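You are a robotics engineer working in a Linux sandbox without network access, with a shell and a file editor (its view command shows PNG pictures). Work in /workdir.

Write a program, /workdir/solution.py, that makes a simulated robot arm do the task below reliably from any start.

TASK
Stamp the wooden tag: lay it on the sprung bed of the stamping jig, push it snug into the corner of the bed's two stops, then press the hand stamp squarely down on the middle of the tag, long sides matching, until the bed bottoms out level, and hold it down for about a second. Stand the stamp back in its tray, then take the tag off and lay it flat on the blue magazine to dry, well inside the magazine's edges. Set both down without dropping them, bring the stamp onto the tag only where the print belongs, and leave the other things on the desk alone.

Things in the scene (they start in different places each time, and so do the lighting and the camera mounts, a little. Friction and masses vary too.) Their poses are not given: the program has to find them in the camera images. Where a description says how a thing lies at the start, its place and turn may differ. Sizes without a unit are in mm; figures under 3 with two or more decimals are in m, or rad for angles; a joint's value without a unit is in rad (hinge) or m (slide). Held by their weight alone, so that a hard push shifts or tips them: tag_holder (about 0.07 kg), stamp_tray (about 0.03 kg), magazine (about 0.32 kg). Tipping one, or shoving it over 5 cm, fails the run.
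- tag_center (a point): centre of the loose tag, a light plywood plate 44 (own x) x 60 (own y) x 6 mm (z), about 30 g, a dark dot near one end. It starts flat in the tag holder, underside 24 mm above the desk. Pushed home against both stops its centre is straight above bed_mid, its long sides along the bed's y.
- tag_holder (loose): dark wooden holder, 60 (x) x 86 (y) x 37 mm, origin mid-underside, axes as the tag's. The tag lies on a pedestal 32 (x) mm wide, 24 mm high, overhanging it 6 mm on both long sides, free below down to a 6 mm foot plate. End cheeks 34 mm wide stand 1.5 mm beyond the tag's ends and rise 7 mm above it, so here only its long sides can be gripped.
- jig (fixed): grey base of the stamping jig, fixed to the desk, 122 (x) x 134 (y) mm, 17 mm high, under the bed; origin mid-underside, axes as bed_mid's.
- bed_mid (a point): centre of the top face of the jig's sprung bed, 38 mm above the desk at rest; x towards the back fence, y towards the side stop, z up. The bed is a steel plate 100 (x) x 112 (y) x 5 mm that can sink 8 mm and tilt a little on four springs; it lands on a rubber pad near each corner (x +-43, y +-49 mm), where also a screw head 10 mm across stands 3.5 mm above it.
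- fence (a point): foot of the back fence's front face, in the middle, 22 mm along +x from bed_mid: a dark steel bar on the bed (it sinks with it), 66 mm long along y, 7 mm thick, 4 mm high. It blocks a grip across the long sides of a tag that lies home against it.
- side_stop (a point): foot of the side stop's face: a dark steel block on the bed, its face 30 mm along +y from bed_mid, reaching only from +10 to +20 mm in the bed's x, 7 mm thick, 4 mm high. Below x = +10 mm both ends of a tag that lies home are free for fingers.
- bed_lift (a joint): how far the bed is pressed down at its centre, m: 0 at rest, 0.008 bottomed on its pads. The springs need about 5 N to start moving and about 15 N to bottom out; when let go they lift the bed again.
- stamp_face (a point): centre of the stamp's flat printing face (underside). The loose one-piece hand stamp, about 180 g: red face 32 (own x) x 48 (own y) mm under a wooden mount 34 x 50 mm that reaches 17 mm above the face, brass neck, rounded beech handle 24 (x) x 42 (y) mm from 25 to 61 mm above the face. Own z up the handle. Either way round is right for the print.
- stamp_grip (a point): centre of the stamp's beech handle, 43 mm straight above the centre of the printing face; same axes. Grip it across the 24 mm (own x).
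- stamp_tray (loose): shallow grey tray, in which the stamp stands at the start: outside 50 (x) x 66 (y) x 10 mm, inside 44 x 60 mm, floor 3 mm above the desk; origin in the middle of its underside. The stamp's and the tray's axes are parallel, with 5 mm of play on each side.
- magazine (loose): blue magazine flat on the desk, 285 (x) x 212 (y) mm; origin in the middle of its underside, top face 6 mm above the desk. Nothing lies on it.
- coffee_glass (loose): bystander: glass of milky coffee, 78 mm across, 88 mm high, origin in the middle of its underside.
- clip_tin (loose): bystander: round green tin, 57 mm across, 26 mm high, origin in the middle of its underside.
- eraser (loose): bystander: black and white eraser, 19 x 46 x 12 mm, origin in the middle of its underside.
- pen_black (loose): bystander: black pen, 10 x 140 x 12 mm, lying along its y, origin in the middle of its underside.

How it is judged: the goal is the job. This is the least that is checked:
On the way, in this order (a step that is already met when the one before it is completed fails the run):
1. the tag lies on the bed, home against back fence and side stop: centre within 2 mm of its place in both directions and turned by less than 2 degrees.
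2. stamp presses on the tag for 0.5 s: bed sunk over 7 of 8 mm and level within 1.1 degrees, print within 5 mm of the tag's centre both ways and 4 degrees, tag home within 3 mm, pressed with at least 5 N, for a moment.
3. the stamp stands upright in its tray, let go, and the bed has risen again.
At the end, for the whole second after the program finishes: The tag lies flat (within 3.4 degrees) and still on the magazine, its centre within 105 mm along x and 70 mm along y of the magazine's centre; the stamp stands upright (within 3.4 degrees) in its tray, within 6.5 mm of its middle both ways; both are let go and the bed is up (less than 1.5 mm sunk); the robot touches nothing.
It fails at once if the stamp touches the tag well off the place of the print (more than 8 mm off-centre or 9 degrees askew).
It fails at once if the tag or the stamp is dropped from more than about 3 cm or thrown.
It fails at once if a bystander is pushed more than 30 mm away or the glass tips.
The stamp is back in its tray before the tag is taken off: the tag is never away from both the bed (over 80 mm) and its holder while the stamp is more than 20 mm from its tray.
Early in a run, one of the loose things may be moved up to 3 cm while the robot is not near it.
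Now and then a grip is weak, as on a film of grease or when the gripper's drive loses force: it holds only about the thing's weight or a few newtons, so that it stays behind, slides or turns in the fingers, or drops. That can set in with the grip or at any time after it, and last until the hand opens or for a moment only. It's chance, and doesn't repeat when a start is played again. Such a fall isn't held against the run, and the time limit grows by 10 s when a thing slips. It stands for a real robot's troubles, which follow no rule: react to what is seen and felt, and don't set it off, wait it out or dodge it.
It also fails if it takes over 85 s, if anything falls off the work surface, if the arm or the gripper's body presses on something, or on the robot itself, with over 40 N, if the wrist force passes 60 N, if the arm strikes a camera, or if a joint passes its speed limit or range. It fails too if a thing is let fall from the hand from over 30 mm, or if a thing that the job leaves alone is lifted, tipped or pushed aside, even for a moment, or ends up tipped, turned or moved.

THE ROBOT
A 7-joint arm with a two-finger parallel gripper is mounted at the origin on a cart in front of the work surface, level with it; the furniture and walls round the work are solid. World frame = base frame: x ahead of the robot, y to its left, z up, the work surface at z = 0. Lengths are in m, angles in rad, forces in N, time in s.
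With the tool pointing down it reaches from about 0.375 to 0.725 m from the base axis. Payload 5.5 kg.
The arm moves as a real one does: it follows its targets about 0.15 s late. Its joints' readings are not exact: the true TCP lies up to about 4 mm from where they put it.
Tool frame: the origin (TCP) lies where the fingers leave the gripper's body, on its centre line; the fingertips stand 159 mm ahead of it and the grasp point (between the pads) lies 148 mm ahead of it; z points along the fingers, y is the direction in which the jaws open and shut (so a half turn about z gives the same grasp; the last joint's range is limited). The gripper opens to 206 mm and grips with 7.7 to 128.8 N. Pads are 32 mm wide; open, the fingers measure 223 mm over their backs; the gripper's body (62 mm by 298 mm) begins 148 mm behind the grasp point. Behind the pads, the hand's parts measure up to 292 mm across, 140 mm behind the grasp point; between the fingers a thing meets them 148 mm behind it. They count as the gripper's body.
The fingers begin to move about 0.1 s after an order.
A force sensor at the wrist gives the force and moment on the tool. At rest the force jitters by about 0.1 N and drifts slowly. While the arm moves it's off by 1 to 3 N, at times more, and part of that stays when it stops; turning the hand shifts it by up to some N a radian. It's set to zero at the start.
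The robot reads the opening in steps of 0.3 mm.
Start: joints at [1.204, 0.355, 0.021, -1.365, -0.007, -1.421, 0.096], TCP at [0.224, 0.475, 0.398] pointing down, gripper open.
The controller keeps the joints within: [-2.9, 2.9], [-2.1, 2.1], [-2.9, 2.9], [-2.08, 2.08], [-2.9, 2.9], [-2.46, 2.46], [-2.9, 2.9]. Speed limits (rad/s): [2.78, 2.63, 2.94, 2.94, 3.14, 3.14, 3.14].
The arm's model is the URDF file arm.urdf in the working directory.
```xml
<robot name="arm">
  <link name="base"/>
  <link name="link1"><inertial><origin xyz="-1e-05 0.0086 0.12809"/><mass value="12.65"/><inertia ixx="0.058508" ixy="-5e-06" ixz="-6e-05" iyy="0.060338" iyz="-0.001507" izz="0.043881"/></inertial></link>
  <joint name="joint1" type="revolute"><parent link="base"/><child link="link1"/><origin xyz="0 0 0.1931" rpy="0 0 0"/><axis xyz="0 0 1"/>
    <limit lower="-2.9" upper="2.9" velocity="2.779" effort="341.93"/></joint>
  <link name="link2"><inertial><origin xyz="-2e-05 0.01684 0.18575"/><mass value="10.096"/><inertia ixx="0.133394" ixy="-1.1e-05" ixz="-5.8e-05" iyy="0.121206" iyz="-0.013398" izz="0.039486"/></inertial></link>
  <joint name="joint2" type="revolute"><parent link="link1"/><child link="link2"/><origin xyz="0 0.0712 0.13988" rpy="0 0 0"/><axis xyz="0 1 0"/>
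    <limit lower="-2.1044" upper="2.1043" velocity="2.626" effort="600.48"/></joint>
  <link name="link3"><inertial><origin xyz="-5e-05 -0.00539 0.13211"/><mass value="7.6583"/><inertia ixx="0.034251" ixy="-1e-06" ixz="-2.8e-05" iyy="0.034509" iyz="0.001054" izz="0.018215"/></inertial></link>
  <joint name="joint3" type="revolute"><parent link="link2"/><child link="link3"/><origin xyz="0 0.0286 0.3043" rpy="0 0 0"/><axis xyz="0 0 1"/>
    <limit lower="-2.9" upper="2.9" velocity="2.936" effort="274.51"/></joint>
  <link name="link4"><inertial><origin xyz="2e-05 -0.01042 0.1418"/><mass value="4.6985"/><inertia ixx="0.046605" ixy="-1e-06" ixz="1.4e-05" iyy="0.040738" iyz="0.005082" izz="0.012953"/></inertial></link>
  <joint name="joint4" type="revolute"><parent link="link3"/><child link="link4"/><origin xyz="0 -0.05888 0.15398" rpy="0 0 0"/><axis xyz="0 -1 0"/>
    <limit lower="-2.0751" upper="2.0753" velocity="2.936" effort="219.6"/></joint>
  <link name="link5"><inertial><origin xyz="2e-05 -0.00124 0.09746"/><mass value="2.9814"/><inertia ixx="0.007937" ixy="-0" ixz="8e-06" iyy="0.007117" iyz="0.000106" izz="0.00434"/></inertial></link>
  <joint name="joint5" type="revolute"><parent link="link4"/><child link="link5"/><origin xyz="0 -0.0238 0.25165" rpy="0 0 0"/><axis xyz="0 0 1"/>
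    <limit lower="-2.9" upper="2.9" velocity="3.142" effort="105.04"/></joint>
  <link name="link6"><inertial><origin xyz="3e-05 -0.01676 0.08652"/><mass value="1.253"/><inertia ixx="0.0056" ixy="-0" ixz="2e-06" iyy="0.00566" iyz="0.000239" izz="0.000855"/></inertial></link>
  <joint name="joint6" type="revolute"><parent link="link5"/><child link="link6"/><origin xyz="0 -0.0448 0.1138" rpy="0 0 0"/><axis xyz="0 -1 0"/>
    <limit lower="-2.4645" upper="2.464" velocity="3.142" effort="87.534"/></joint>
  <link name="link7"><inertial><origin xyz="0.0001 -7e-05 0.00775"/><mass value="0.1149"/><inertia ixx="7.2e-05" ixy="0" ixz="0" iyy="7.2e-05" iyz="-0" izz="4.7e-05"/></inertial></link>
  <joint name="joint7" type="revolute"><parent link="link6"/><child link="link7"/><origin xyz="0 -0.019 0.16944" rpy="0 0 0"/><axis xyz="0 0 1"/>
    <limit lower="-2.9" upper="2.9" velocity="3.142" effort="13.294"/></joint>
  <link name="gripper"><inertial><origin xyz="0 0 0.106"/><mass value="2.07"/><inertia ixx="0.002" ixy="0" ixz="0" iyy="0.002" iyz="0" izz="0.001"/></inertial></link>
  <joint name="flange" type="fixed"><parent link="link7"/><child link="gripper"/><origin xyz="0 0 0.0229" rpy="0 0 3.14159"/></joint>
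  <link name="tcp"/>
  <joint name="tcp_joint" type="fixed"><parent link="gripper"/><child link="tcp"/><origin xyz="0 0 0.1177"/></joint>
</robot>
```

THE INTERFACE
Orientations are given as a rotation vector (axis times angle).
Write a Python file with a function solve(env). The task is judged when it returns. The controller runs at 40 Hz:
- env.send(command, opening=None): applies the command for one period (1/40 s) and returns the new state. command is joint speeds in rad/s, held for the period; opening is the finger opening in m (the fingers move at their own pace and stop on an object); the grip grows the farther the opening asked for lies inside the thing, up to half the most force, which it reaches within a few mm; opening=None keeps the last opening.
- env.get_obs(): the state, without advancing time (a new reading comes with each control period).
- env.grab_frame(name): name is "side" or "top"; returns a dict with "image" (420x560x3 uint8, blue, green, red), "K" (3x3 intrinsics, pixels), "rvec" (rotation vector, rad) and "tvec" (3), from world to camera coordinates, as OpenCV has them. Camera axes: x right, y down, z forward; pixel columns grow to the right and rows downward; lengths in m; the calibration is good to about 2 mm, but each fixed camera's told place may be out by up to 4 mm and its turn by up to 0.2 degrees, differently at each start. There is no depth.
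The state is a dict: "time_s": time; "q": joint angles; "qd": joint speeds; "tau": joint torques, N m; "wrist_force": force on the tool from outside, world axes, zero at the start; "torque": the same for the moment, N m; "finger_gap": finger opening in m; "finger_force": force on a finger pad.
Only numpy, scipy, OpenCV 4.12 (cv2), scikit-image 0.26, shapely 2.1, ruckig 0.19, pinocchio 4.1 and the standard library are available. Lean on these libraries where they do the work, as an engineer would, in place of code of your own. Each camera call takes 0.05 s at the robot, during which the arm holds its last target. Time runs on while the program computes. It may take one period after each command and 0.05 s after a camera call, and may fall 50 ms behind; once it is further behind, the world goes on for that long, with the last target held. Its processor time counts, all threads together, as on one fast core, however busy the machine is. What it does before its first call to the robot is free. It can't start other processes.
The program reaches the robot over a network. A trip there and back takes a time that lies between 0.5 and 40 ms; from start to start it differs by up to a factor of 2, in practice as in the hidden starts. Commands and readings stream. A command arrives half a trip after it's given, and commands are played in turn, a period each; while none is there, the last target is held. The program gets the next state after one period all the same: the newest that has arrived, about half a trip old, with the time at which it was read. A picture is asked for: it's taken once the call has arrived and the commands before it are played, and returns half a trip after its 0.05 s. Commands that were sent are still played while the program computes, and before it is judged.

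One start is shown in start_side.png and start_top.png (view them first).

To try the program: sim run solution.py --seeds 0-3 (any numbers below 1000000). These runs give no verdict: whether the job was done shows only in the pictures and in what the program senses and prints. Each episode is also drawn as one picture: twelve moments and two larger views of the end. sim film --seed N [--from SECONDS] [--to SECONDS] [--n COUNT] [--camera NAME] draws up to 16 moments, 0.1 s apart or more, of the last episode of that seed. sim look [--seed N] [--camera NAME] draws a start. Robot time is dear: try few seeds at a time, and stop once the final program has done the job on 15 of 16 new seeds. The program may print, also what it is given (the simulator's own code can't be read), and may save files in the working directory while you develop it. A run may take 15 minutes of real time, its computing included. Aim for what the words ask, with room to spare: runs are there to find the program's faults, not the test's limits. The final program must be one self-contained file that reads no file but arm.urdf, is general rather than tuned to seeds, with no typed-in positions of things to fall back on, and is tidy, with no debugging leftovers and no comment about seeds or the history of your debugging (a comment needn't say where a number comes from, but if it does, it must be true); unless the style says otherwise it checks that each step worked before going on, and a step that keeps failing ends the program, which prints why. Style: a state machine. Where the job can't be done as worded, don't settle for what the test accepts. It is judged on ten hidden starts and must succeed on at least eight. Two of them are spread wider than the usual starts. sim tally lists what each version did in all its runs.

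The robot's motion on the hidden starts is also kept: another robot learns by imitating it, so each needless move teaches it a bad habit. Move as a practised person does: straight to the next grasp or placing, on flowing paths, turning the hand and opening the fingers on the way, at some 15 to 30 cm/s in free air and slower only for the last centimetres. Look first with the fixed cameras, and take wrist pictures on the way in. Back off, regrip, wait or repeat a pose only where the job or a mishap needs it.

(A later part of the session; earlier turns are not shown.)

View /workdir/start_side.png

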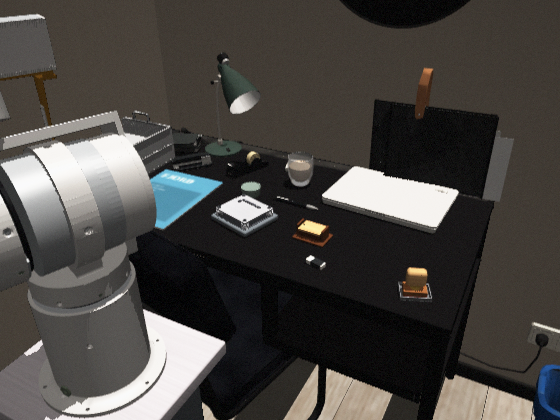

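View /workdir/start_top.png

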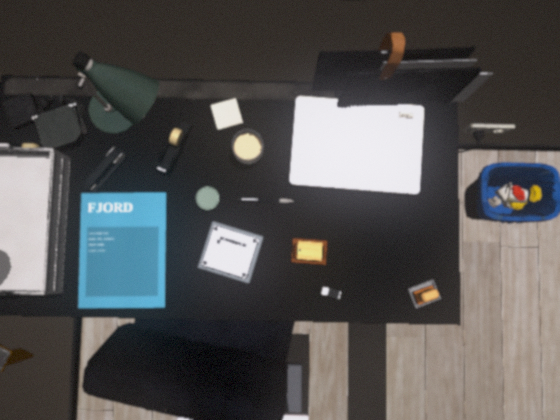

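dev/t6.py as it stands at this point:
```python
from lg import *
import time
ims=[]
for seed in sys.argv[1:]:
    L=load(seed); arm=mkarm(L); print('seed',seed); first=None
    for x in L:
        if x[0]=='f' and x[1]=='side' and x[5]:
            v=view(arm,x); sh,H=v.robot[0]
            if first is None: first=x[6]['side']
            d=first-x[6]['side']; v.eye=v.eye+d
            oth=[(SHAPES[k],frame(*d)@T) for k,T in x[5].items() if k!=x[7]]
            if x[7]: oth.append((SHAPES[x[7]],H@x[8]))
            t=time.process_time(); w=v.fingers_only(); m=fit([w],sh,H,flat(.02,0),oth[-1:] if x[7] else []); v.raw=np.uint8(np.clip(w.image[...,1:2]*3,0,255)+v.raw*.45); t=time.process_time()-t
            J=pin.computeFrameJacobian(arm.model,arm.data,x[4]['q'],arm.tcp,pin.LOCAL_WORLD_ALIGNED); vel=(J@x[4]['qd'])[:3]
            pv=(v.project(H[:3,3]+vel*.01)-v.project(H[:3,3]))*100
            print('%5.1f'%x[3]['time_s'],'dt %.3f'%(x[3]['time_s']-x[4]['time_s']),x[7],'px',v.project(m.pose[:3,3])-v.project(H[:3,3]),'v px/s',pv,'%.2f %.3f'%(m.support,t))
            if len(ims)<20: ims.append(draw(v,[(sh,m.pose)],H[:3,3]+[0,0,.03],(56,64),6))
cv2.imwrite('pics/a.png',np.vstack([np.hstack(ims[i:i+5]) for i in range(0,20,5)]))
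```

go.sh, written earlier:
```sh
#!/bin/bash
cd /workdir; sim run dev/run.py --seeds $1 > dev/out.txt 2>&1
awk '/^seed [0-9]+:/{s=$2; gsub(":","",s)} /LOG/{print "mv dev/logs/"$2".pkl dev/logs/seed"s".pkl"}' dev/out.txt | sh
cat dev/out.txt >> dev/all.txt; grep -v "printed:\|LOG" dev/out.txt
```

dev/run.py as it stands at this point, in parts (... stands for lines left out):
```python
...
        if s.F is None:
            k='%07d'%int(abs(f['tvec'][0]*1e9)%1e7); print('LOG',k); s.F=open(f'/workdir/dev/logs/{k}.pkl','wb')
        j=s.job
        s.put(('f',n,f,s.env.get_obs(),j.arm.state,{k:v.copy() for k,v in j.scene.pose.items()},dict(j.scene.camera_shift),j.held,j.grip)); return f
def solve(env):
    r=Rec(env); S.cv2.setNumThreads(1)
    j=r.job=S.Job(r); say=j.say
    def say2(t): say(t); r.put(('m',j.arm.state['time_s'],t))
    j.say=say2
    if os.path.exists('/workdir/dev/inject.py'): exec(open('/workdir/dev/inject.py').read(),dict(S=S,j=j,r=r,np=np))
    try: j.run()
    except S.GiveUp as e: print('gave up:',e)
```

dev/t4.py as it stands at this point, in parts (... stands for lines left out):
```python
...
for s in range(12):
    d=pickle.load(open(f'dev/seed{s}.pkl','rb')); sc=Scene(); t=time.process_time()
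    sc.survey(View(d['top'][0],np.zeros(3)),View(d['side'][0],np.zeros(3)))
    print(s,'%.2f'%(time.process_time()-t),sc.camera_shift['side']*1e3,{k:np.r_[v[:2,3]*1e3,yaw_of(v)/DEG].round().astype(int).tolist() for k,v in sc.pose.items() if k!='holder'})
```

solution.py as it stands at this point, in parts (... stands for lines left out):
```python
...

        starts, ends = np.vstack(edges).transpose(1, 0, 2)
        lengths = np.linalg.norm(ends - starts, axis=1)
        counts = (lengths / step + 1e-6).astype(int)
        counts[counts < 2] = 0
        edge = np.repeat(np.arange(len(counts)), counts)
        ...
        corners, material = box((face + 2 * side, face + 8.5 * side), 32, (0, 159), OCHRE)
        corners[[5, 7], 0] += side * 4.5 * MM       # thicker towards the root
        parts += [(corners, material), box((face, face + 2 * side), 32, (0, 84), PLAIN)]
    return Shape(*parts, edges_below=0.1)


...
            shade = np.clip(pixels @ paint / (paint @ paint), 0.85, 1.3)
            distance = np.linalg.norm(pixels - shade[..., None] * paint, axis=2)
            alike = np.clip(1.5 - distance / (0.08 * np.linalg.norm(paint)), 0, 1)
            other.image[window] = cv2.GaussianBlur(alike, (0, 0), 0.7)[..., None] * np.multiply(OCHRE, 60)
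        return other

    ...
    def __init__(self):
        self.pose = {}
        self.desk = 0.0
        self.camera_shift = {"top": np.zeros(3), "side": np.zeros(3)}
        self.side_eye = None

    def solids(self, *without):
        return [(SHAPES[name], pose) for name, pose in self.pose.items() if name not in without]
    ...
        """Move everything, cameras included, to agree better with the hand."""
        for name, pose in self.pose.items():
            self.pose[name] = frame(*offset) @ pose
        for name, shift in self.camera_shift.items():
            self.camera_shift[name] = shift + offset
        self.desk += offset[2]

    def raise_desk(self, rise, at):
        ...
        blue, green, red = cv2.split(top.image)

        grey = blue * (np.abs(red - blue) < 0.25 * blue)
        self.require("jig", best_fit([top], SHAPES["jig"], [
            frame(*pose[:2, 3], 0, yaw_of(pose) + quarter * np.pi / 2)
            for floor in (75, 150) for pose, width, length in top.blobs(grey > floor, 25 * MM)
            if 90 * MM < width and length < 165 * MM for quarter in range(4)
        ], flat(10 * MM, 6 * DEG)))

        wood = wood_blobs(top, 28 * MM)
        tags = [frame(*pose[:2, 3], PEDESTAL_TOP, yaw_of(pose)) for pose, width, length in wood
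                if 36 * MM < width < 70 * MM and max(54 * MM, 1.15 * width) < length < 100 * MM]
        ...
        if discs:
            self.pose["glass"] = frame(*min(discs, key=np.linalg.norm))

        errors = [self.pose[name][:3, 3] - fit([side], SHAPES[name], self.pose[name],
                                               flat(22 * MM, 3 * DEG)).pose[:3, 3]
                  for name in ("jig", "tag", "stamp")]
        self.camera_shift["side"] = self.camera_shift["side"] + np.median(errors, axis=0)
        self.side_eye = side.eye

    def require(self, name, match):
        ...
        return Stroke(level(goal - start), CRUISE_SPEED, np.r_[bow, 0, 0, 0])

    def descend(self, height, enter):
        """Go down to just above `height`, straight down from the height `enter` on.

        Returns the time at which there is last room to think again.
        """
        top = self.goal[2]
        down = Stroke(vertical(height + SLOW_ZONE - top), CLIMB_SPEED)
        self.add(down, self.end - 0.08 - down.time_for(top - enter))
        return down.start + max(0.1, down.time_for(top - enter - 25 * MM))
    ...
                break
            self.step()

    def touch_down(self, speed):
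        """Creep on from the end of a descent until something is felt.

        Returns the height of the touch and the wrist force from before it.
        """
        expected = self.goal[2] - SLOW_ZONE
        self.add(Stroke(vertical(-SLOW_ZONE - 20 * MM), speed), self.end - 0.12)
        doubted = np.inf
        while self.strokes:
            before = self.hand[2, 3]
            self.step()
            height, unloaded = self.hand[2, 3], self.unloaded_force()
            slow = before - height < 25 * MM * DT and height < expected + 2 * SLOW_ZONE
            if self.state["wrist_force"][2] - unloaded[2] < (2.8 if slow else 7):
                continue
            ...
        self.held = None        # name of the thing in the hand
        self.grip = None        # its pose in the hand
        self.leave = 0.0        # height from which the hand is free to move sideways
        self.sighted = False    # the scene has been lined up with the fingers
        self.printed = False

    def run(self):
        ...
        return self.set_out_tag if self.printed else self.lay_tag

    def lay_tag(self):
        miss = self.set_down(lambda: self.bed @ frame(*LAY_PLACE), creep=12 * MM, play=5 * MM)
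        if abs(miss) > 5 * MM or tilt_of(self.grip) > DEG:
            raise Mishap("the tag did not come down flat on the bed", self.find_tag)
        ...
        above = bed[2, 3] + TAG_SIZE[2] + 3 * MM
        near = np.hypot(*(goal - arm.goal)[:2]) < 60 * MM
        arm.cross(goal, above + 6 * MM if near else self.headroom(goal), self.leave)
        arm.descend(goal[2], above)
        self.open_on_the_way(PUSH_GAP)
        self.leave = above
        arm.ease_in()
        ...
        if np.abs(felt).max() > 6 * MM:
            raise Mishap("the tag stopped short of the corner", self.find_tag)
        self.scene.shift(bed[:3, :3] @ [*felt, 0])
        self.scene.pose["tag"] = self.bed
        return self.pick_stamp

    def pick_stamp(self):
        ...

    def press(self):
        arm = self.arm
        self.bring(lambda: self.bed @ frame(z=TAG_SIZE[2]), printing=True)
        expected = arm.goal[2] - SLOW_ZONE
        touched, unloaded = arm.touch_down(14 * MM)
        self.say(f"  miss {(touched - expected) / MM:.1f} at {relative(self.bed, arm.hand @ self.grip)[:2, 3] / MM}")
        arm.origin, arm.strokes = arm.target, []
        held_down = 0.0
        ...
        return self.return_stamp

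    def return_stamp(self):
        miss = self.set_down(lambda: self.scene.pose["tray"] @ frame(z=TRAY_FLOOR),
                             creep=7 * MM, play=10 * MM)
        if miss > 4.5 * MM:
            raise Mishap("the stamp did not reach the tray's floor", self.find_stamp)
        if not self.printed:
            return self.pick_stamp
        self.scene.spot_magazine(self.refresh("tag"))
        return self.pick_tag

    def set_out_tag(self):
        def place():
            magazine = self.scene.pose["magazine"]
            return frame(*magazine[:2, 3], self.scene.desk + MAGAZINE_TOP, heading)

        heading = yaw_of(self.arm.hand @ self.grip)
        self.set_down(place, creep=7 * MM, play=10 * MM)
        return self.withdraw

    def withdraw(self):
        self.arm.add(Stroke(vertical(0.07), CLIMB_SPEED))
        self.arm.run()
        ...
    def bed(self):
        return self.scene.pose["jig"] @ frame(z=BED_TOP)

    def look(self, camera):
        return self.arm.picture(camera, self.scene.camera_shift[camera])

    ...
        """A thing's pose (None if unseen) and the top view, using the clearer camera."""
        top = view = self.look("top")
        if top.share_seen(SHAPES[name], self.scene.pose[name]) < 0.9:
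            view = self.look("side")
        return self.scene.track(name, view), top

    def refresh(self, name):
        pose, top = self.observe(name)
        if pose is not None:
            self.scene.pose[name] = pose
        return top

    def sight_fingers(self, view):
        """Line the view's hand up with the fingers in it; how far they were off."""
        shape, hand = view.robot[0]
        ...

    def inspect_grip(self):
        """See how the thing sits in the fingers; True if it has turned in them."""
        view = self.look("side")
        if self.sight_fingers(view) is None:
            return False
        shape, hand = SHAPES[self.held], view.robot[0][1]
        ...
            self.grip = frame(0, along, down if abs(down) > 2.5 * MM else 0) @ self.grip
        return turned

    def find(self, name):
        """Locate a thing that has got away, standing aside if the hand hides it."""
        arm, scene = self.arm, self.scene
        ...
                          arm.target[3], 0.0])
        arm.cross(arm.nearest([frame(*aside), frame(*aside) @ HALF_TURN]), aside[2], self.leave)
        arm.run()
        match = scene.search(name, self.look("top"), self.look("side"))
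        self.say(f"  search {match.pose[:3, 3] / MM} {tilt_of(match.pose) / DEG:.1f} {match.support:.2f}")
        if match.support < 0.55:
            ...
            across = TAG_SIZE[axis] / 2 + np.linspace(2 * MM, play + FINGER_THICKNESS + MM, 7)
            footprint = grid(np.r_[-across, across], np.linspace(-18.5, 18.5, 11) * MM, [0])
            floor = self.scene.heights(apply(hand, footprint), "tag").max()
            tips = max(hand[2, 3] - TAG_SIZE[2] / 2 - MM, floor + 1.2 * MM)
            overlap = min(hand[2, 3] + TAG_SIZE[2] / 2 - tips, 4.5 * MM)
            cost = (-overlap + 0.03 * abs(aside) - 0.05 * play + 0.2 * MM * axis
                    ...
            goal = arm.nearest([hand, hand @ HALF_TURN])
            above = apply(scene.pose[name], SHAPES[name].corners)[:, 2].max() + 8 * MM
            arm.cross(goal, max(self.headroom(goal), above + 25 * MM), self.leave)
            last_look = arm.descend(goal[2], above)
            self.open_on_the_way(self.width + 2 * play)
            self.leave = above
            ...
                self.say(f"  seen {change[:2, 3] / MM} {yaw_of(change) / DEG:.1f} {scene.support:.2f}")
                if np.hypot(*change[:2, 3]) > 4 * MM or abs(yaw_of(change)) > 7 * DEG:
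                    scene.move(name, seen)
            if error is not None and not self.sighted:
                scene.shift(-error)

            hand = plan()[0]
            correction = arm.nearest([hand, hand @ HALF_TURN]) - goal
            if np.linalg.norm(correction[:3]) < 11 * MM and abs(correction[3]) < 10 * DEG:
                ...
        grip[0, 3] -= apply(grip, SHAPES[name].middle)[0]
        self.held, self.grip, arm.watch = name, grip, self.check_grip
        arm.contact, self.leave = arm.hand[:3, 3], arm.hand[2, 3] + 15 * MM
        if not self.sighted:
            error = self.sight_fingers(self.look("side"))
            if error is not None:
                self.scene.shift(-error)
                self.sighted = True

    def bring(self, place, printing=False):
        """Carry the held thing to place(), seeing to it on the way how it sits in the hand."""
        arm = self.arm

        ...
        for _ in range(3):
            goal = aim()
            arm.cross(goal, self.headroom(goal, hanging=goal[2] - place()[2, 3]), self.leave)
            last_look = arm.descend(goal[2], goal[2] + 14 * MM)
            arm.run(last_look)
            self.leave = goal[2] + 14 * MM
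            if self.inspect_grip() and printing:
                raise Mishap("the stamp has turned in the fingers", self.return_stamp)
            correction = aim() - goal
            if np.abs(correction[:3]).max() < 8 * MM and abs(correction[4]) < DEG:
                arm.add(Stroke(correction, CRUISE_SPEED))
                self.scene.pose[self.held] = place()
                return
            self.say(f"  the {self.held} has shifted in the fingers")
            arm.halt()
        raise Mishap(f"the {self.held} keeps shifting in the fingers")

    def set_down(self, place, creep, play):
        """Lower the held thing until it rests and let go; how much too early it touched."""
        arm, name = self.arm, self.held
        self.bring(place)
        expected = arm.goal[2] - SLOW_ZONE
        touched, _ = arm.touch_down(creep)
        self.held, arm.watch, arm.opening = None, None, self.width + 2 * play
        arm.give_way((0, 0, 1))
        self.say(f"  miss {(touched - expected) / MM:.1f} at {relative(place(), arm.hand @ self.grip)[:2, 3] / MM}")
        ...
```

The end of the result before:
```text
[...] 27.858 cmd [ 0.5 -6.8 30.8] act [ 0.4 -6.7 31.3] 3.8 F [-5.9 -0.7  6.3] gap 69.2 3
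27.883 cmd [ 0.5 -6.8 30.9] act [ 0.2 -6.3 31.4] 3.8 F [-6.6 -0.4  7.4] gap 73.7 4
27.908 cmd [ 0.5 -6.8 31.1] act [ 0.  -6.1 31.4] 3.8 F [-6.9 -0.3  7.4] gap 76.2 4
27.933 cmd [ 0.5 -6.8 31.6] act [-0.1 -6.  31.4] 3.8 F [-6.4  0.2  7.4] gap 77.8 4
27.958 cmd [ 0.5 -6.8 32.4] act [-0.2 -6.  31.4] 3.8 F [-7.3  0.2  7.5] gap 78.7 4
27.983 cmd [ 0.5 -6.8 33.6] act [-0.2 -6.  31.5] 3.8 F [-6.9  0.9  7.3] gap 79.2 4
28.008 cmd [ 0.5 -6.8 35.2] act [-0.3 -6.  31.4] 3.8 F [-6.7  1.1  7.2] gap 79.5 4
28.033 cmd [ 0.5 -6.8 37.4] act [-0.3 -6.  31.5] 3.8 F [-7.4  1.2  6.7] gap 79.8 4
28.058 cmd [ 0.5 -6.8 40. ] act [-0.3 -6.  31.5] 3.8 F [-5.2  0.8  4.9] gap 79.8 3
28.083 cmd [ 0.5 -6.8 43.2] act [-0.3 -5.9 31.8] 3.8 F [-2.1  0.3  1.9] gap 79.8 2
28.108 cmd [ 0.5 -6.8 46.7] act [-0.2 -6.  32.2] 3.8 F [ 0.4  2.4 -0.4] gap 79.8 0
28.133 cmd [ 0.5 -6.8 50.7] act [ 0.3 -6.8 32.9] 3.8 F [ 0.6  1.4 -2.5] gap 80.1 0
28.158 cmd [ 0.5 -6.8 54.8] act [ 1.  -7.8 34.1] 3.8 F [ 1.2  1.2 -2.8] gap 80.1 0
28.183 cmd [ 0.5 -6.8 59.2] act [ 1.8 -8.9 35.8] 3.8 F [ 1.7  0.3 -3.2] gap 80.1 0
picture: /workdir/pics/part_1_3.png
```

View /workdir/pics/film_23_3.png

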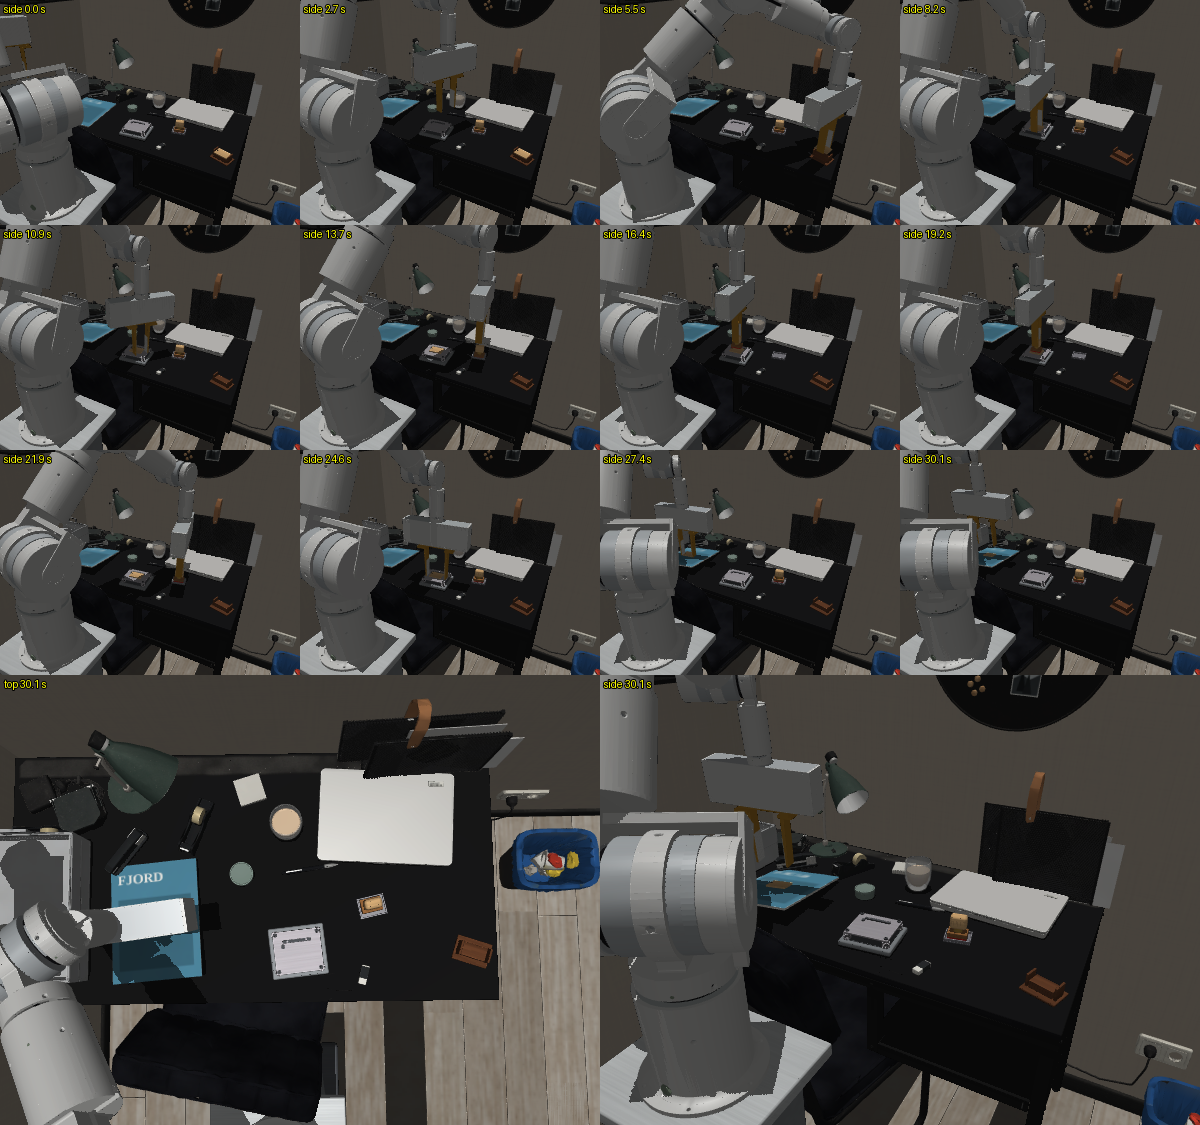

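```bash
cd /workdir; python - <<'E'
exec(open('dev/ed.py').read())
rep("counts = (lengths / step + 1e-6).astype(int)","counts = (np.linalg.norm((ends - starts) / step, axis=1) + 1e-6).astype(int)")
rep("    return Shape(*parts, edges_below=0.1)","""    # The long edges are sampled sparsely, or they would drown out the tips.
    return Shape(*parts, step=np.array([1.5, 1.5, 9]) * MM, edges_below=0.1)""")
rep('''            other.image[window] = cv2.GaussianBlur(alike, (0, 0), 0.7)[..., None] * np.multiply(OCHRE, 60)''','''            other.image[window] = 60 * cv2.GaussianBlur(alike, (0, 0), 0.7)[..., None] * OCHRE''')
save()
E
python dev/t6.py 0 2 1 3
```

```text
seed 0
  3.8 dt 0.050 None px [-1.1 -1.1] v px/s [86.9 86.1] 0.77 0.047
  4.8 dt 0.050 tag px [-1.2 -1.5] v px/s [-0.3 -0.2] 1.00 0.010
  7.0 dt 0.050 tag px [ 0.3 -1.9] v px/s [-96.    2.7] 0.92 0.010
 13.5 dt 0.050 None px [-0.1 -1.4] v px/s [118.5  10.4] 0.96 0.009
 16.4 dt 0.058 stamp px [ 1.2 -0.9] v px/s [-96.6 -11.9] 0.86 0.011
 21.9 dt 0.050 stamp px [-0.2 -1.2] v px/s [93.3 58.3] 0.93 0.010
 24.9 dt 0.050 None px [ 0.6 -1.2] v px/s [-97.8   4.3] 0.96 0.009
 27.3 dt 0.050 tag px [ 0.9 -1.7] v px/s [-43.5  -0.6] 0.90 0.009
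 29.4 dt 0.050 None px [ 0.9 -1.7] v px/s [-1.2 -6.2] 0.98 0.009
seed 2
  4.0 dt 0.050 None px [-1.4 -2. ] v px/s [81.1 93.8] 0.69 0.010
  5.0 dt 0.050 tag px [-1.1 -1.3] v px/s [0.2 0.2] 0.69 0.008
  6.8 dt 0.050 tag px [-0.5 -2.2] v px/s [-100.5   -4.5] 0.93 0.009
 12.6 dt 0.050 None px [-0.8 -1.8] v px/s [-0.1  0.2] 0.89 0.010
 17.0 dt 0.050 None px [-1.6 -1.8] v px/s [120.6  23.3] 0.92 0.010
 17.9 dt 0.050 None px [-0.9 -1.8] v px/s [ -0.7 -27.7] 0.94 0.009
 22.6 dt 0.050 None px [-0.6 -1.8] v px/s [-0.3  0.8] 0.94 0.009
 26.4 dt 0.050 None px [-1.2 -1.6] v px/s [118.2  24.7] 0.94 0.009
 27.2 dt 0.050 None px [-1.  -1.8] v px/s [ -3.6 -22.9] 0.94 0.011
 29.8 dt 0.050 stamp px [-0.6 -1.7] v px/s [-92.9 -27.5] 0.94 0.011
 34.5 dt 0.050 stamp px [-1.2 -2.5] v px/s [90.6 75.3] 0.89 0.009
seed 1
  3.1 dt 0.050 None px [-3.5 -1.3] v px/s [107.4  53.9] 0.95 0.008
  4.2 dt 0.050 tag px [-3.5 -0.7] v px/s [0.4 0.6] 0.93 0.008
  5.4 dt 0.050 tag px [-3.6 -1.1] v px/s [-96.2 -17. ] 0.93 0.008
 11.6 dt 0.058 None px [-4.  -0.9] v px/s [116.7  41.1] 0.94 0.009
 14.5 dt 0.050 stamp px [-3.5 -0.2] v px/s [-85.3 -30.9] 0.86 0.009
 19.6 dt 0.050 stamp px [-4.2 -0.2] v px/s [86.6 84.4] 0.89 0.009
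 22.4 dt 0.050 None px [-3.7 -0.6] v px/s [-79.8 -21.8] 0.92 0.009
 25.0 dt 0.050 tag px [-3.1 -1. ] v px/s [-54.    8.5] 0.91 0.010
 27.1 dt 0.058 None px [-3.2 -1.2] v px/s [-1.5 -6.1] 0.93 0.009
seed 3
  3.9 dt 0.050 None px [ 0.8 -1.3] v px/s [105.8  66.3] 0.93 0.008
  5.0 dt 0.050 tag px [ 0.8 -1. ] v px/s [0.4 0.2] 0.93 0.011
  7.0 dt 0.050 tag px [ 0.4 -0.7] v px/s [-93. -25.] 0.90 0.009
 13.4 dt 0.050 None px [ 0.4 -0.7] v px/s [112.1  -8.4] 0.88 0.009
 14.5 dt 0.058 None px [0.4 0.4] v px/s [-2.2  2.6] 0.67 0.008
 16.0 dt 0.050 stamp px [ 0.4 -0.1] v px/s [-103.1    0.4] 0.88 0.009
 20.7 dt 0.050 stamp px [0.3 0.4] v px/s [88.8 41.5] 0.71 0.009
 22.0 dt 0.050 None px [ 0.7 -0.1] v px/s [0.1 0.3] 0.67 0.007
 23.8 dt 0.050 None px [0.4 0. ] v px/s [-68.3  16.8] 0.96 0.008
 26.7 dt 0.050 tag px [ 0.6 -0.5] v px/s [-51.7   5.8] 0.88 0.010
 27.3 dt 0.050 tag px [ 0.6 -0.3] v px/s [-5.6 -0.9] 0.92 0.008
 28.7 dt 0.050 None px [ 0.5 -0. ] v px/s [-2.3 -4.9] 0.99 0.009
```

```bash
cd /workdir; python - <<'E'
exec(open('dev/ed.py').read())
# scene: local alignment of the side camera
rep('''        self.camera_shift = {"top": np.zeros(3), "side": np.zeros(3)}
        self.side_eye = None
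''','''        self.offset = np.zeros(3)       # from the top camera's frame to the joints'
        self.side_errors = []           # (place, how far off the side camera saw it)
        self.side_eye = None

    def camera_shift(self, camera, near):
        """The correction that makes a camera agree with the scene around a place."""
        if camera == "top" or not self.side_errors:
            return self.offset
        places, errors = np.array(self.side_errors).transpose(1, 0, 2)
        weights = 1 / (np.linalg.norm(places - near, axis=1) ** 2 + 0.06 ** 2)
        return self.offset - np.average(errors, axis=0, weights=weights)
''')
rep('''        for name, shift in self.camera_shift.items():
            self.camera_shift[name] = shift + offset
''','''        self.offset = self.offset + offset
''')
between('''        self.require("jig", best_fit''','''        wood = wood_blobs(top, 28''','''        for floor in (150, 75):
            jig = best_fit([top], SHAPES["jig"], [
                frame(*pose[:2, 3], 0, yaw_of(pose) + quarter * np.pi / 2)
                for pose, width, length in top.blobs(grey > floor, 25 * MM)
                if 90 * MM < width and length < 165 * MM for quarter in range(4)
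            ], flat(10 * MM, 6 * DEG))
            if jig.support > 0.75:
                break
        self.require("jig", jig)

''')
between('''        errors = [self.pose[name][:3, 3] - fit''','''        self.side_eye = side.eye''','''        # The cameras are both a little off: note by how much they disagree on each thing.
        errors = {name: (fit([side], SHAPES[name], self.pose[name], flat(22 * MM, 0)).pose
                         - self.pose[name])[:3, 3] for name in ("jig", "tag", "stamp")}
        common = frame(*np.median(list(errors.values()), axis=0))
        for name in errors:
            others = [(shape, common @ pose) for shape, pose in self.solids(name)]
            match = fit([side], SHAPES[name], common @ self.pose[name], flat(6 * MM, 0), others)
            seen = match.pose if match.support > 0.6 else common @ self.pose[name]
            self.side_errors.append((self.pose[name][:3, 3], (seen - self.pose[name])[:3, 3]))
''')
between('''    def look(self, camera):''','''    def refresh''','''    def look(self, camera, at=None):
        """A picture, lined up with the scene around a thing or else around the hand."""
        near = (self.scene.pose[at] if at else self.arm.hand)[:3, 3]
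        return self.arm.picture(camera, self.scene.camera_shift(camera, near))

    def observe(self, name):
        """A thing's pose (None if unseen) and the top view, using the clearer camera."""
        top = view = self.look("top")
        if top.share_seen(SHAPES[name], self.scene.pose[name]) < 0.9:
            view = self.look("side", at=name)
        return self.scene.track(name, view), top

''')
between('''    def sight_fingers(self, view):''','''    def find(self, name):''','''    def look_at_hand(self, at):
        """A side picture, and the hand's pose as it appears there (None if hidden).

        Until the jig has been felt, this also lines the scene up with the hand.
        """
        view = self.look("side", at)
        shape, hand = view.robot[0]
        held = [(SHAPES[self.held], hand @ self.grip)] if self.held else []
        match = fit([view.fingers_only()], shape, hand, flat(20 * MM, 0), held)
        self.say(f"  fingers {(match.pose - hand)[:2, 3] / MM} {match.support:.2f}")
        if match.support < 0.55:
            return view, None
        if not self.jig_felt:
            error = (match.pose - hand)[:3, 3]
            self.scene.shift(-error)
            view.eye = view.eye - error
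            return view, hand
        view.robot[0] = shape, match.pose
        return view, match.pose

    def inspect_grip(self, at):
        """See how the thing sits in the fingers; True if it has turned in them."""
        view, hand = self.look_at_hand(at)
        if hand is None:
            return False
        name, shape, expected = self.held, SHAPES[self.held], hand @ self.grip
        pads = hand @ frame(z=PAD_MIDDLE if name == "stamp" else TAG_SIZE[2] / 2)
        others = self.scene.solids(name)
        reach = (0, 10 * MM, 6 * MM, 12 * DEG, 0, 0)
        match = fit([view], shape, expected, reach, others, pads)
        if match.support < self.scene.SURE[name]:
            starts = [twisted(expected, (0, 0, drop, turn, 0, 0), pads)
                      for drop, turn in grid(np.arange(-2, 2) * 10 * MM, np.arange(-2, 3) * 20 * DEG)]
            match = best_fit([view], shape, starts, reach, others, pads)
        slip = coordinates(relative(pads, match.pose) @ np.linalg.inv(relative(pads, expected)))
        self.say(f"  slip {slip[1:3] / MM} {slip[4] / DEG:.1f} {match.support:.2f}")
        if match.support < 0.55:
            return False
        if abs(slip[4]) > (4.5 if name == "stamp" else 8) * DEG:
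            self.grip = relative(hand, match.pose)
            return True
        square = hand @ frame(*slip[:3]) @ self.grip
        seen = fit([view], shape, square, (0, 4 * MM, 4 * MM, 0, 0, 0), others, pads, (1, 0.3)).pose
        _, along, up = relative(hand, seen)[:3, 3] - self.grip[:3, 3]
        self.say(f"  along {along / MM:.1f} up {up / MM:.1f} grip z {self.grip[2, 3] / MM:.1f}")
        self.grip = frame(0, along, up if abs(up) > 2 * MM else 0) @ self.grip
        return False

''')
rep("        self.sighted = False    # the scene has been lined up with the fingers\n","        self.jig_felt = False   # the scene has been lined up with the hand by touch\n")
rep('''        self.scene.pose["tag"] = self.bed
''','''        self.scene.pose["tag"], self.jig_felt = self.bed, True
''')
rep('''            view = self.look("side")
            error = self.sight_fingers(view)
            seen''','''            view, _ = self.look_at_hand(at=name)
            seen''')
rep('''            if error is not None and not self.sighted:
                scene.shift(-error)

''','''
''')
between('''        if not self.sighted:
            error''','''
    def bring''','')
rep("    def bring(self, place, printing=False):",'    def bring(self, onto, place, printing=False):')
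rep('"""Carry the held thing to place(), seeing to it on the way how it sits in the hand."""','"""Carry the held thing to place() on a thing; the height at which it should touch."""')
rep("            last_look = arm.descend(goal[2], goal[2] + 14 * MM)\n","""            # A stamp that met its tray's rim would do so well above the floor.
            slow_from = goal[2] + (10 * MM if onto == "tray" else SLOW_ZONE)
            last_look = arm.descend(slow_from, goal[2] + 15 * MM)
""")
rep("self.inspect_grip() and printing","self.inspect_grip(onto) and printing")
rep('''            if np.abs(correction[:3]).max() < 8 * MM and abs(correction[4]) < DEG:
                arm.add(Stroke(correction, CRUISE_SPEED))
                self.scene.pose[self.held] = place()
                return
''','''            if np.abs(correction[:3]).max() < 11 * MM and abs(correction[4]) < DEG:
                arm.add(Stroke(correction, CRUISE_SPEED))
                self.scene.pose[self.held] = place()
                return (goal + correction)[2]
''')
rep('''    def set_down(self, place, creep, play):''','''    def set_down(self, onto, place, creep, play):''')
rep('''        self.bring(place)
        expected = arm.goal[2] - SLOW_ZONE
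        touched, _ = arm.touch_down(creep)
''','''        expected = self.bring(onto, place)
        touched, _ = arm.touch_down(expected, creep)
        if touched - expected > (5 * MM if onto == "tray" else 12 * MM):
            arm.give_way((0, 0, 1))
            self.leave = touched + 10 * MM
            raise Mishap(f"the {name} met something before it was down on the {onto}")
''')
rep('self.set_down(lambda: self.bed @ frame(*LAY_PLACE), creep=12 * MM, play=5 * MM)','''self.set_down("jig", lambda: self.bed @ frame(*LAY_PLACE),
                             creep=12 * MM, play=5 * MM)''')
rep('''        self.bring(lambda: self.bed @ frame(z=TAG_SIZE[2]), printing=True)
        expected = arm.goal[2] - SLOW_ZONE
        touched, unloaded = arm.touch_down(14 * MM)
''','''        expected = self.bring("jig", lambda: self.bed @ frame(z=TAG_SIZE[2]), printing=True)
        touched, unloaded = arm.touch_down(expected, 14 * MM)
''')
rep('''        miss = self.set_down(lambda: self.scene.pose["tray"] @ frame(z=TRAY_FLOOR),
                             creep=7 * MM, play=10 * MM)
        if miss > 4.5 * MM:
            raise Mishap("the stamp did not reach the tray's floor", self.find_stamp)
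''','''        self.set_down("tray", lambda: self.scene.pose["tray"] @ frame(z=TRAY_FLOOR),
                      creep=7 * MM, play=10 * MM)
''')
between('''    def set_out_tag(self):''','''    def withdraw''','''    def set_out_tag(self):
        # With the jaws along the magazine, the gripper's long body stays over free desk.
        across_ends = abs(self.grip[0, 1]) > 0.5
        place = self.scene.pose["magazine"] @ frame(z=MAGAZINE_TOP,
                                                    yaw=0 if across_ends else np.pi / 2)
        self.set_down("magazine", lambda: place, creep=7 * MM, play=10 * MM)
        return self.withdraw

''')
# arm
rep('''        """Go down to just above `height`, straight down from the height `enter` on.''','''        """Go down to `height`, straight down from the height `enter` on.''')
rep("down = Stroke(vertical(height + SLOW_ZONE - top), CLIMB_SPEED)","down = Stroke(vertical(height - top), CLIMB_SPEED)")
rep("arm.descend(goal[2], above)\n        self.open","arm.descend(goal[2] + SLOW_ZONE, above)\n        self.open")
rep("last_look = arm.descend(goal[2], above)","last_look = arm.descend(goal[2] + SLOW_ZONE, above)")
rep('''    def touch_down(self, speed):''','''    def touch_down(self, expected, speed):''')
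rep('''        expected = self.goal[2] - SLOW_ZONE
        self.add(Stroke(vertical(-SLOW_ZONE - 20 * MM), speed), self.end - 0.12)
''','''        start, above = self.end - 0.12, self.goal[2] - expected
        self.add(Stroke(vertical(-25 * MM), speed), start)
        self.add(Stroke(vertical(min(0, 0.6 * (SLOW_ZONE - above))), 12 * MM), start)
''')
rep("height < expected + 2 * SLOW_ZONE","height < expected + 12 * MM")
rep("tips = max(hand[2, 3] - TAG_SIZE[2] / 2 - MM, floor + 1.2 * MM)","tips = max(hand[2, 3] - TAG_SIZE[2] / 2 - 1.5 * MM, floor + 0.7 * MM)")
rep('''match = scene.search(name, self.look("top"), self.look("side"))''','''match = scene.search(name, self.look("top"), self.look("side", at="jig"))''')
save()
s=open('dev/run.py').read()
s=s.replace("dict(j.scene.camera_shift)","{n:j.shift_used}").replace("    j.say=say2\n","""    j.say=say2
    pic=j.arm.picture
    def pic2(c,sh): j.shift_used=sh.copy(); return pic(c,sh)
    j.arm.picture=pic2
""")
open('dev/run.py','w').write(s)
s=open('dev/t4.py').read()
s=s.replace("sc.camera_shift['side']*1e3","[e[:2]*1e3 for _,e in sc.side_errors]")
open('dev/t4.py','w').write(s)
E
python dev/t4.py | cut -c1-130; dev/go.sh 2-5
```

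```text
0 0.23 [array([-10.8,  -3. ]), array([-11.2,   1.1]), array([-9.8, -0.3])] {'jig': [457, 60, 7], 'tag': [516, -418, 10], 'stamp': 
1 0.15 [array([ 1.8, -9.1]), array([ 3.2, -8. ]), array([ 3.3, -7.9])] {'jig': [493, -48, 8], 'tag': [499, -216, -44], 'stamp': [4
2 0.15 [array([2. , 5.6]), array([1.6, 5.1]), array([2.3, 6.3])] {'jig': [508, -85, -10], 'tag': [501, -458, -2], 'stamp': [500, -
3 0.12 [array([-0.5,  1.3]), array([0.8, 3.2]), array([-0.8,  2.7])] {'jig': [494, -57, 6], 'tag': [487, -474, -18], 'stamp': [599
4 0.13 [array([-1.2, -4.2]), array([ 0.6, -3.9]), array([ 0.2, -2.3])] {'jig': [532, -28, 16], 'tag': [423, -381, -7], 'stamp': [5
5 0.12 [array([2.6, 2. ]), array([ 4.5, -0.5]), array([2.9, 1.8])] {'jig': [529, 94, -7], 'tag': [555, -436, 4], 'stamp': [600, -1
6 0.29 [array([4.5, 4.3]), array([4.5, 4.3]), array([4.4, 5.1])] {'jig': [551, -145, 3], 'tag': [592, -301, 34], 'stamp': [552, -4
7 0.14 [array([-2.6,  2.4]), array([-2.6,  2.4]), array([-3.4,  3.2])] {'jig': [499, -51, -9], 'tag': [614, -124, -8], 'stamp': [4
8 0.29 [array([ 0.7, -6.2]), array([ 2., -6.]), array([ 1.9, -3.4])] {'jig': [533, 58, 13], 'tag': [526, -108, -5], 'stamp': [513,
9 0.15 [array([-13.8,  -0.3]), array([-12.1,   0.9]), array([-11.4,   2.9])] {'jig': [530, 80, -11], 'tag': [536, -94, -12], 'stam
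10 0.36 [array([-1.5,  3.3]), array([-2.2,  2.4]), array([-1.5,  3.3])] {'jig': [515, 63, 7], 'tag': [536, -362, -34], 'stamp': [5
11 0.13 [array([13.2,  6.8]), array([13.,  6.]), array([13.4,  5.6])] {'jig': [606, -78, -16], 'tag': [618, -231, -5], 'stamp': [4
seed 2: stopped at 40.02 s: the force at the wrist passed 60 N (40.02 s, 0.22 s of it while the program computed)
  peaks (forces smoothed over 0.04 s; joint_speed as a share of its limit): {'wrist_N': 67.81, 'joint_speed': 0.64}
      0.0 s  survey
      0.1 s  pick_tag
      4.0 s    fingers [6.  4.5] 0.69
      4.0 s    seen [-0.8 -0.2] -0.7 1.00
      4.9 s    gap 43.5 64 err [ 0.8 -0.3  0.9]
      4.9 s  lay_tag
      5.4 s    the tag has slipped out of the fingers
      5.6 s  find_tag
      5.7 s  pick_tag
      6.0 s    fingers [-0.4 -0.8] 0.71
      6.0 s    seen [-1.3 -0.1] -0.1 1.00
      7.0 s    gap 43.5 64 err [ 0.7 -0.3  0.8]
      7.0 s  lay_tag
      8.8 s    fingers [3.3 2.3] 0.91
      8.8 s    slip [-0.1 -3. ] -0.3 0.99
      8.8 s    along -0.1 up -3.0 grip z 0.7
      9.9 s    miss -2.7 at [0.7 0.2]
     10.0 s  push_home
     13.2 s    force [ 3.2 12.3]
     13.4 s    stops felt [0.3 1.5] mm
     13.4 s  pick_stamp
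     14.7 s    fingers [-3.2  1. ] 0.91
     14.7 s    seen [-0.1 -0. ] -0.1 0.89
     15.6 s    tag off [-1.9  0.2] -3.9
     15.6 s    the tag is not home
     15.6 s  find_tag
     15.7 s  push_home
     18.8 s    force [ 3.6 11. ]
     18.9 s    stops felt [-3.2  0.2] mm
     18.9 s  pick_stamp
     20.2 s    fingers [-5.7  2.5] 0.93
     20.2 s    seen [-1.2 -0.9] -0.0 0.88
     21.1 s    tag off [-0.9 -0.7] -3.0
     21.1 s    the tag is not home
     21.1 s  find_tag
     21.2 s  push_home
     24.3 s    force [3.9 9.1]
     24.5 s    stops felt [-4.4 -0. ] mm
     24.5 s  pick_stamp
     25.7 s    fingers [-10.1   2.2] 0.94
     25.7 s    seen [-1.2 -0.9] -0.4 0.88
     26.7 s    tag off [ 0.2 -0.7] -1.1
     26.9 s    gap 23.8 64 err [ 0.7 -0.4  0.7]
     26.9 s  press
     28.3 s    fingers [-10.9  -0.6] 0.92
     28.3 s    slip [-0.7  2. ] -0.4 0.80
     28.3 s    along -0.7 up 2.0 grip z -32.7
     29.0 s    miss 1.7 at [ 1.7 -1. ]
     31.3 s    held down with 27 N, 7.8 mm deep
     31.8 s  return_stamp
     33.0 s    fingers [-8.4  3.1] 0.90
     33.0 s    slip [ 0.6 -2. ] -1.0 0.80
     33.0 s    along 0.6 up -2.0 grip z -30.7
     34.1 s    miss 2.0 at [ 0.7 -0.3]
     34.3 s  pick_tag
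     35.8 s    fingers [-8.6  2.6] 0.96
     35.8 s    seen [-0.1  0. ] -0.1 0.95
     36.6 s    stamp off [-4.7 -0.2]
     36.9 s    gap 59.0 65 err [ 1.5 -0.1  1.2]
     36.9 s  set_out_tag
     38.9 s    fingers [-8.1  9.7] 0.46
     39.9 s    miss 1.2 at [-1.   0.5]
     40.0 s  withdraw
seed 3: stopped at 26.37 s: the force at the wrist passed 60 N (26.37 s, 0.2 s of it while the program computed)
  peaks (forces smoothed over 0.04 s; joint_speed as a share of its limit): {'wrist_N': 66.23, 'joint_speed': 0.59}
      0.0 s  survey
      0.1 s  pick_tag
      4.0 s    fingers [4.8 0. ] 0.93
      4.0 s    seen [-0.  -0.1] 0.0 0.97
      4.9 s    gap 43.5 64 err [ 1.1 -0.6  1.1]
      4.9 s  lay_tag
      6.9 s    fingers [-0.3  2.4] 0.89
      6.9 s    slip [ 0.9 -2.8] 0.2 0.89
      6.9 s    along 0.9 up -2.8 grip z 0.4
      8.0 s    miss -2.6 at [ 0.6 -0.2]
      8.1 s  push_home
     11.4 s    force [ 3.4 11.8]
     11.6 s    stops felt [0.4 2.3] mm
     11.6 s  pick_stamp
     12.8 s    fingers [-1.5  1.4] 0.88
     12.8 s    seen [0. 0.] -0.0 0.88
     13.8 s    tag off [-0.9  0.9] -2.3
     14.1 s    gap 23.8 64 err [0.8 0.  0.7]
     14.1 s  press
     15.4 s    fingers [-3.2 -0.7] 0.90
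     15.4 s    slip [-0.9  2.2] -1.8 0.79
     15.4 s    along -1.6 up 2.3 grip z -32.7
     16.2 s    miss 2.0 at [ 1.9 -1.2]
     18.5 s    held down with 27 N, 7.9 mm deep
     18.9 s  return_stamp
     20.2 s    fingers [-5.3 -0.2] 0.71
     20.2 s    slip [0.4 1.1] -0.8 0.79
     20.2 s    along 0.4 up 1.1 grip z -30.4
     21.3 s    miss 2.3 at [ 0.7 -0.5]
     21.5 s  pick_tag
     23.3 s    fingers [0.2 2.2] 0.94
     23.3 s    seen [-1.  -0.6] -2.1 0.92
     24.0 s    stamp off [1.3 0.7]
     24.3 s    gap 59.3 65 err [ 1.4 -0.6  1.3]
     24.3 s  set_out_tag
     26.1 s    fingers [-3.5 -0.4] 0.90
     26.1 s    slip [ 4.1 -1.6] -4.0 0.90
     26.1 s    along 4.1 up -1.6 grip z -2.0
seed 4: ran (44.76 s, 1.87 s of it while the program computed)
  peaks (forces smoothed over 0.04 s; joint_speed as a share of its limit): {'wrist_N': 50.99, 'joint_speed': 0.45}
      0.0 s  survey
      0.1 s  pick_tag
      3.6 s    fingers [-1.2  5.7] 0.92
      3.6 s    seen [ 0.2 -0.6] 0.5 1.00
      4.6 s    gap 43.5 64 err [ 1.1 -0.2  0.7]
      4.6 s  lay_tag
      6.3 s    fingers [1.2 1.8] 0.78
      6.3 s    slip [ 0.1 -3.7] -0.9 0.90
      6.3 s    along 0.1 up -3.7 grip z 0.8
      7.5 s    miss -3.1 at [ 0.5 -0.2]
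      7.6 s  push_home
     11.0 s    force [ 3.  11.3]
     11.2 s    stops felt [-3.3  2.3] mm
     11.2 s  pick_stamp
     12.7 s    fingers [-6.5 -0.5] 0.69
     12.7 s    seen [-0.1  0.4] -1.1 0.84
     13.6 s    tag off [-4.4  0.6] -2.7
     13.6 s    the tag is not home
     13.6 s  find_tag
     13.7 s  push_home
     17.4 s    force [ 3.7 13.2]
     17.6 s    stops felt [-3.2  0.4] mm
     17.6 s  pick_stamp
     19.1 s    fingers [-11.3  -0.8] 0.70
     19.1 s    seen [0.  0.4] -1.1 0.84
     20.0 s    tag off [-3.   0.7] -0.7
     20.0 s    the tag is not home
     20.0 s  find_tag
     20.1 s  push_home
     23.3 s    force [3.3 8.4]
     23.4 s    stops felt [-4.5 -1. ] mm
     23.4 s  pick_stamp
     24.9 s    fingers [-14.9  -3.6] 0.69
     24.9 s    seen [-0.4  0.4] -1.1 0.83
     25.9 s    tag off [-1.8  0.1] 1.1
     26.2 s    gap 23.8 64 err [ 1.  -0.1  0.7]
     26.2 s  press
     26.7 s    the stamp has slipped out of the fingers
     26.9 s  find_stamp
     29.0 s    search [ 577.7 -310.7    0.4] 0.8 0.78
     29.0 s  pick_stamp
     31.8 s    fingers [-15.   -3.6] 1.00
     32.9 s    tag off [-1.7  0. ] 0.5
     33.2 s    gap 23.8 64 err [ 0.6 -0.6  0.8]
     33.2 s  press
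     34.7 s    fingers [-15.6  -4.2] 0.71
     34.7 s    slip [-2.5  3.5] -0.1 0.90
     34.7 s    along -2.5 up 3.5 grip z -32.8
     35.3 s    miss 3.1 at [-1.4 -0.8]
     37.3 s    held down with 26 N, 7.1 mm deep
     37.8 s  return_stamp
     39.3 s    fingers [-25.2  -6.5] 0.76
     39.3 s    slip [-1.9  5.7] 2.5 0.67
     39.3 s    along -0.4 up 5.8 grip z -29.3
     41.5 s    the stamp met something before it was down on the tray
     41.5 s  return_stamp
     41.9 s    the hand ran into something
     41.9 s  return_stamp
     42.3 s    fingers [-23.8  -6.6] 0.83
     42.3 s    slip [ 1.7 -0. ] 0.4 0.86
     42.3 s    along 1.7 up -0.0 grip z -23.5
     43.1 s    the stamp met something before it was down on the tray
     43.1 s  return_stamp
     43.5 s    the hand ran into something
    gave up: return_stamp failed 4 times: the hand ran into something
seed 5: ran (33.23 s, 0.2 s of it while the program computed)
  peaks (forces smoothed over 0.04 s; joint_speed as a share of its limit): {'wrist_N': 26.14, 'joint_speed': 0.63}
      0.0 s  survey
      0.1 s  pick_tag
      3.9 s    fingers [0.1 4.8] 0.67
      3.9 s    seen [-0.  0.] -0.0 1.00
      5.0 s    gap 43.5 64 err [ 0.7 -0.4  0.8]
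      5.0 s  lay_tag
      7.3 s    fingers [3.5 2.3] 0.91
      7.3 s    slip [ 1. -3.] -0.1 0.98
      7.3 s    along 1.0 up -3.0 grip z 0.7
      8.4 s    miss -2.4 at [0.6 0.2]
      8.5 s  push_home
     12.3 s    force [ 4.9 10.8]
     12.5 s    stops felt [1.9 2.4] mm
     12.5 s  pick_stamp
     14.0 s    fingers [1.4 1.7] 0.95
     14.0 s    seen [-0.  0.] 0.0 0.90
     15.0 s    tag off [-0.  0.] 0.0
     15.2 s    gap 23.8 64 err [ 0.7 -0.3  0.7]
     15.2 s  press
     16.8 s    fingers [1.8 2.4] 0.91
     16.8 s    slip [-0.4 -0.4] -1.2 0.69
     16.8 s    along -1.2 up -0.4 grip z -32.7
     17.7 s    miss -0.2 at [ 1.3 -0.3]
     21.6 s    held down with 26 N, 13.6 mm deep
     22.2 s  return_stamp
     23.7 s    fingers [-2.9 -0.3] 0.88
     23.7 s    slip [0.8 8.4] -0.9 0.74
     23.7 s    along 0.8 up 8.4 grip z -32.7
     24.8 s    miss 2.8 at [ 0.5 -0.6]
     24.9 s  pick_tag
     26.6 s    fingers [0.6 1.4] 0.95
     26.6 s    seen [-1.1  1.2] -0.6 0.97
     27.3 s    stamp off [ 2.9 -1.3]
     27.6 s    gap 59.3 65 err [ 1.4 -0.1  1.2]
     27.6 s  set_out_tag
     29.2 s    fingers [3.  6.4] 0.87
     29.2 s    slip [ 0.5 -5.6] 1.8 1.00
     29.2 s    along -0.3 up -6.0 grip z -1.9
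     31.0 s    miss -5.2 at [ 0.5 -1. ]
     31.1 s  withdraw
     31.9 s    tag on magazine [-1.  -4.8]
     31.9 s  done
seed 2 drawn, picture: /workdir/pics/film_27_2.png
seed 3 drawn, picture: /workdir/pics/film_27_3.png
seed 4 drawn, picture: /workdir/pics/film_27_4.png
seed 5 drawn, picture: /workdir/pics/film_27_5.png
4 run
```

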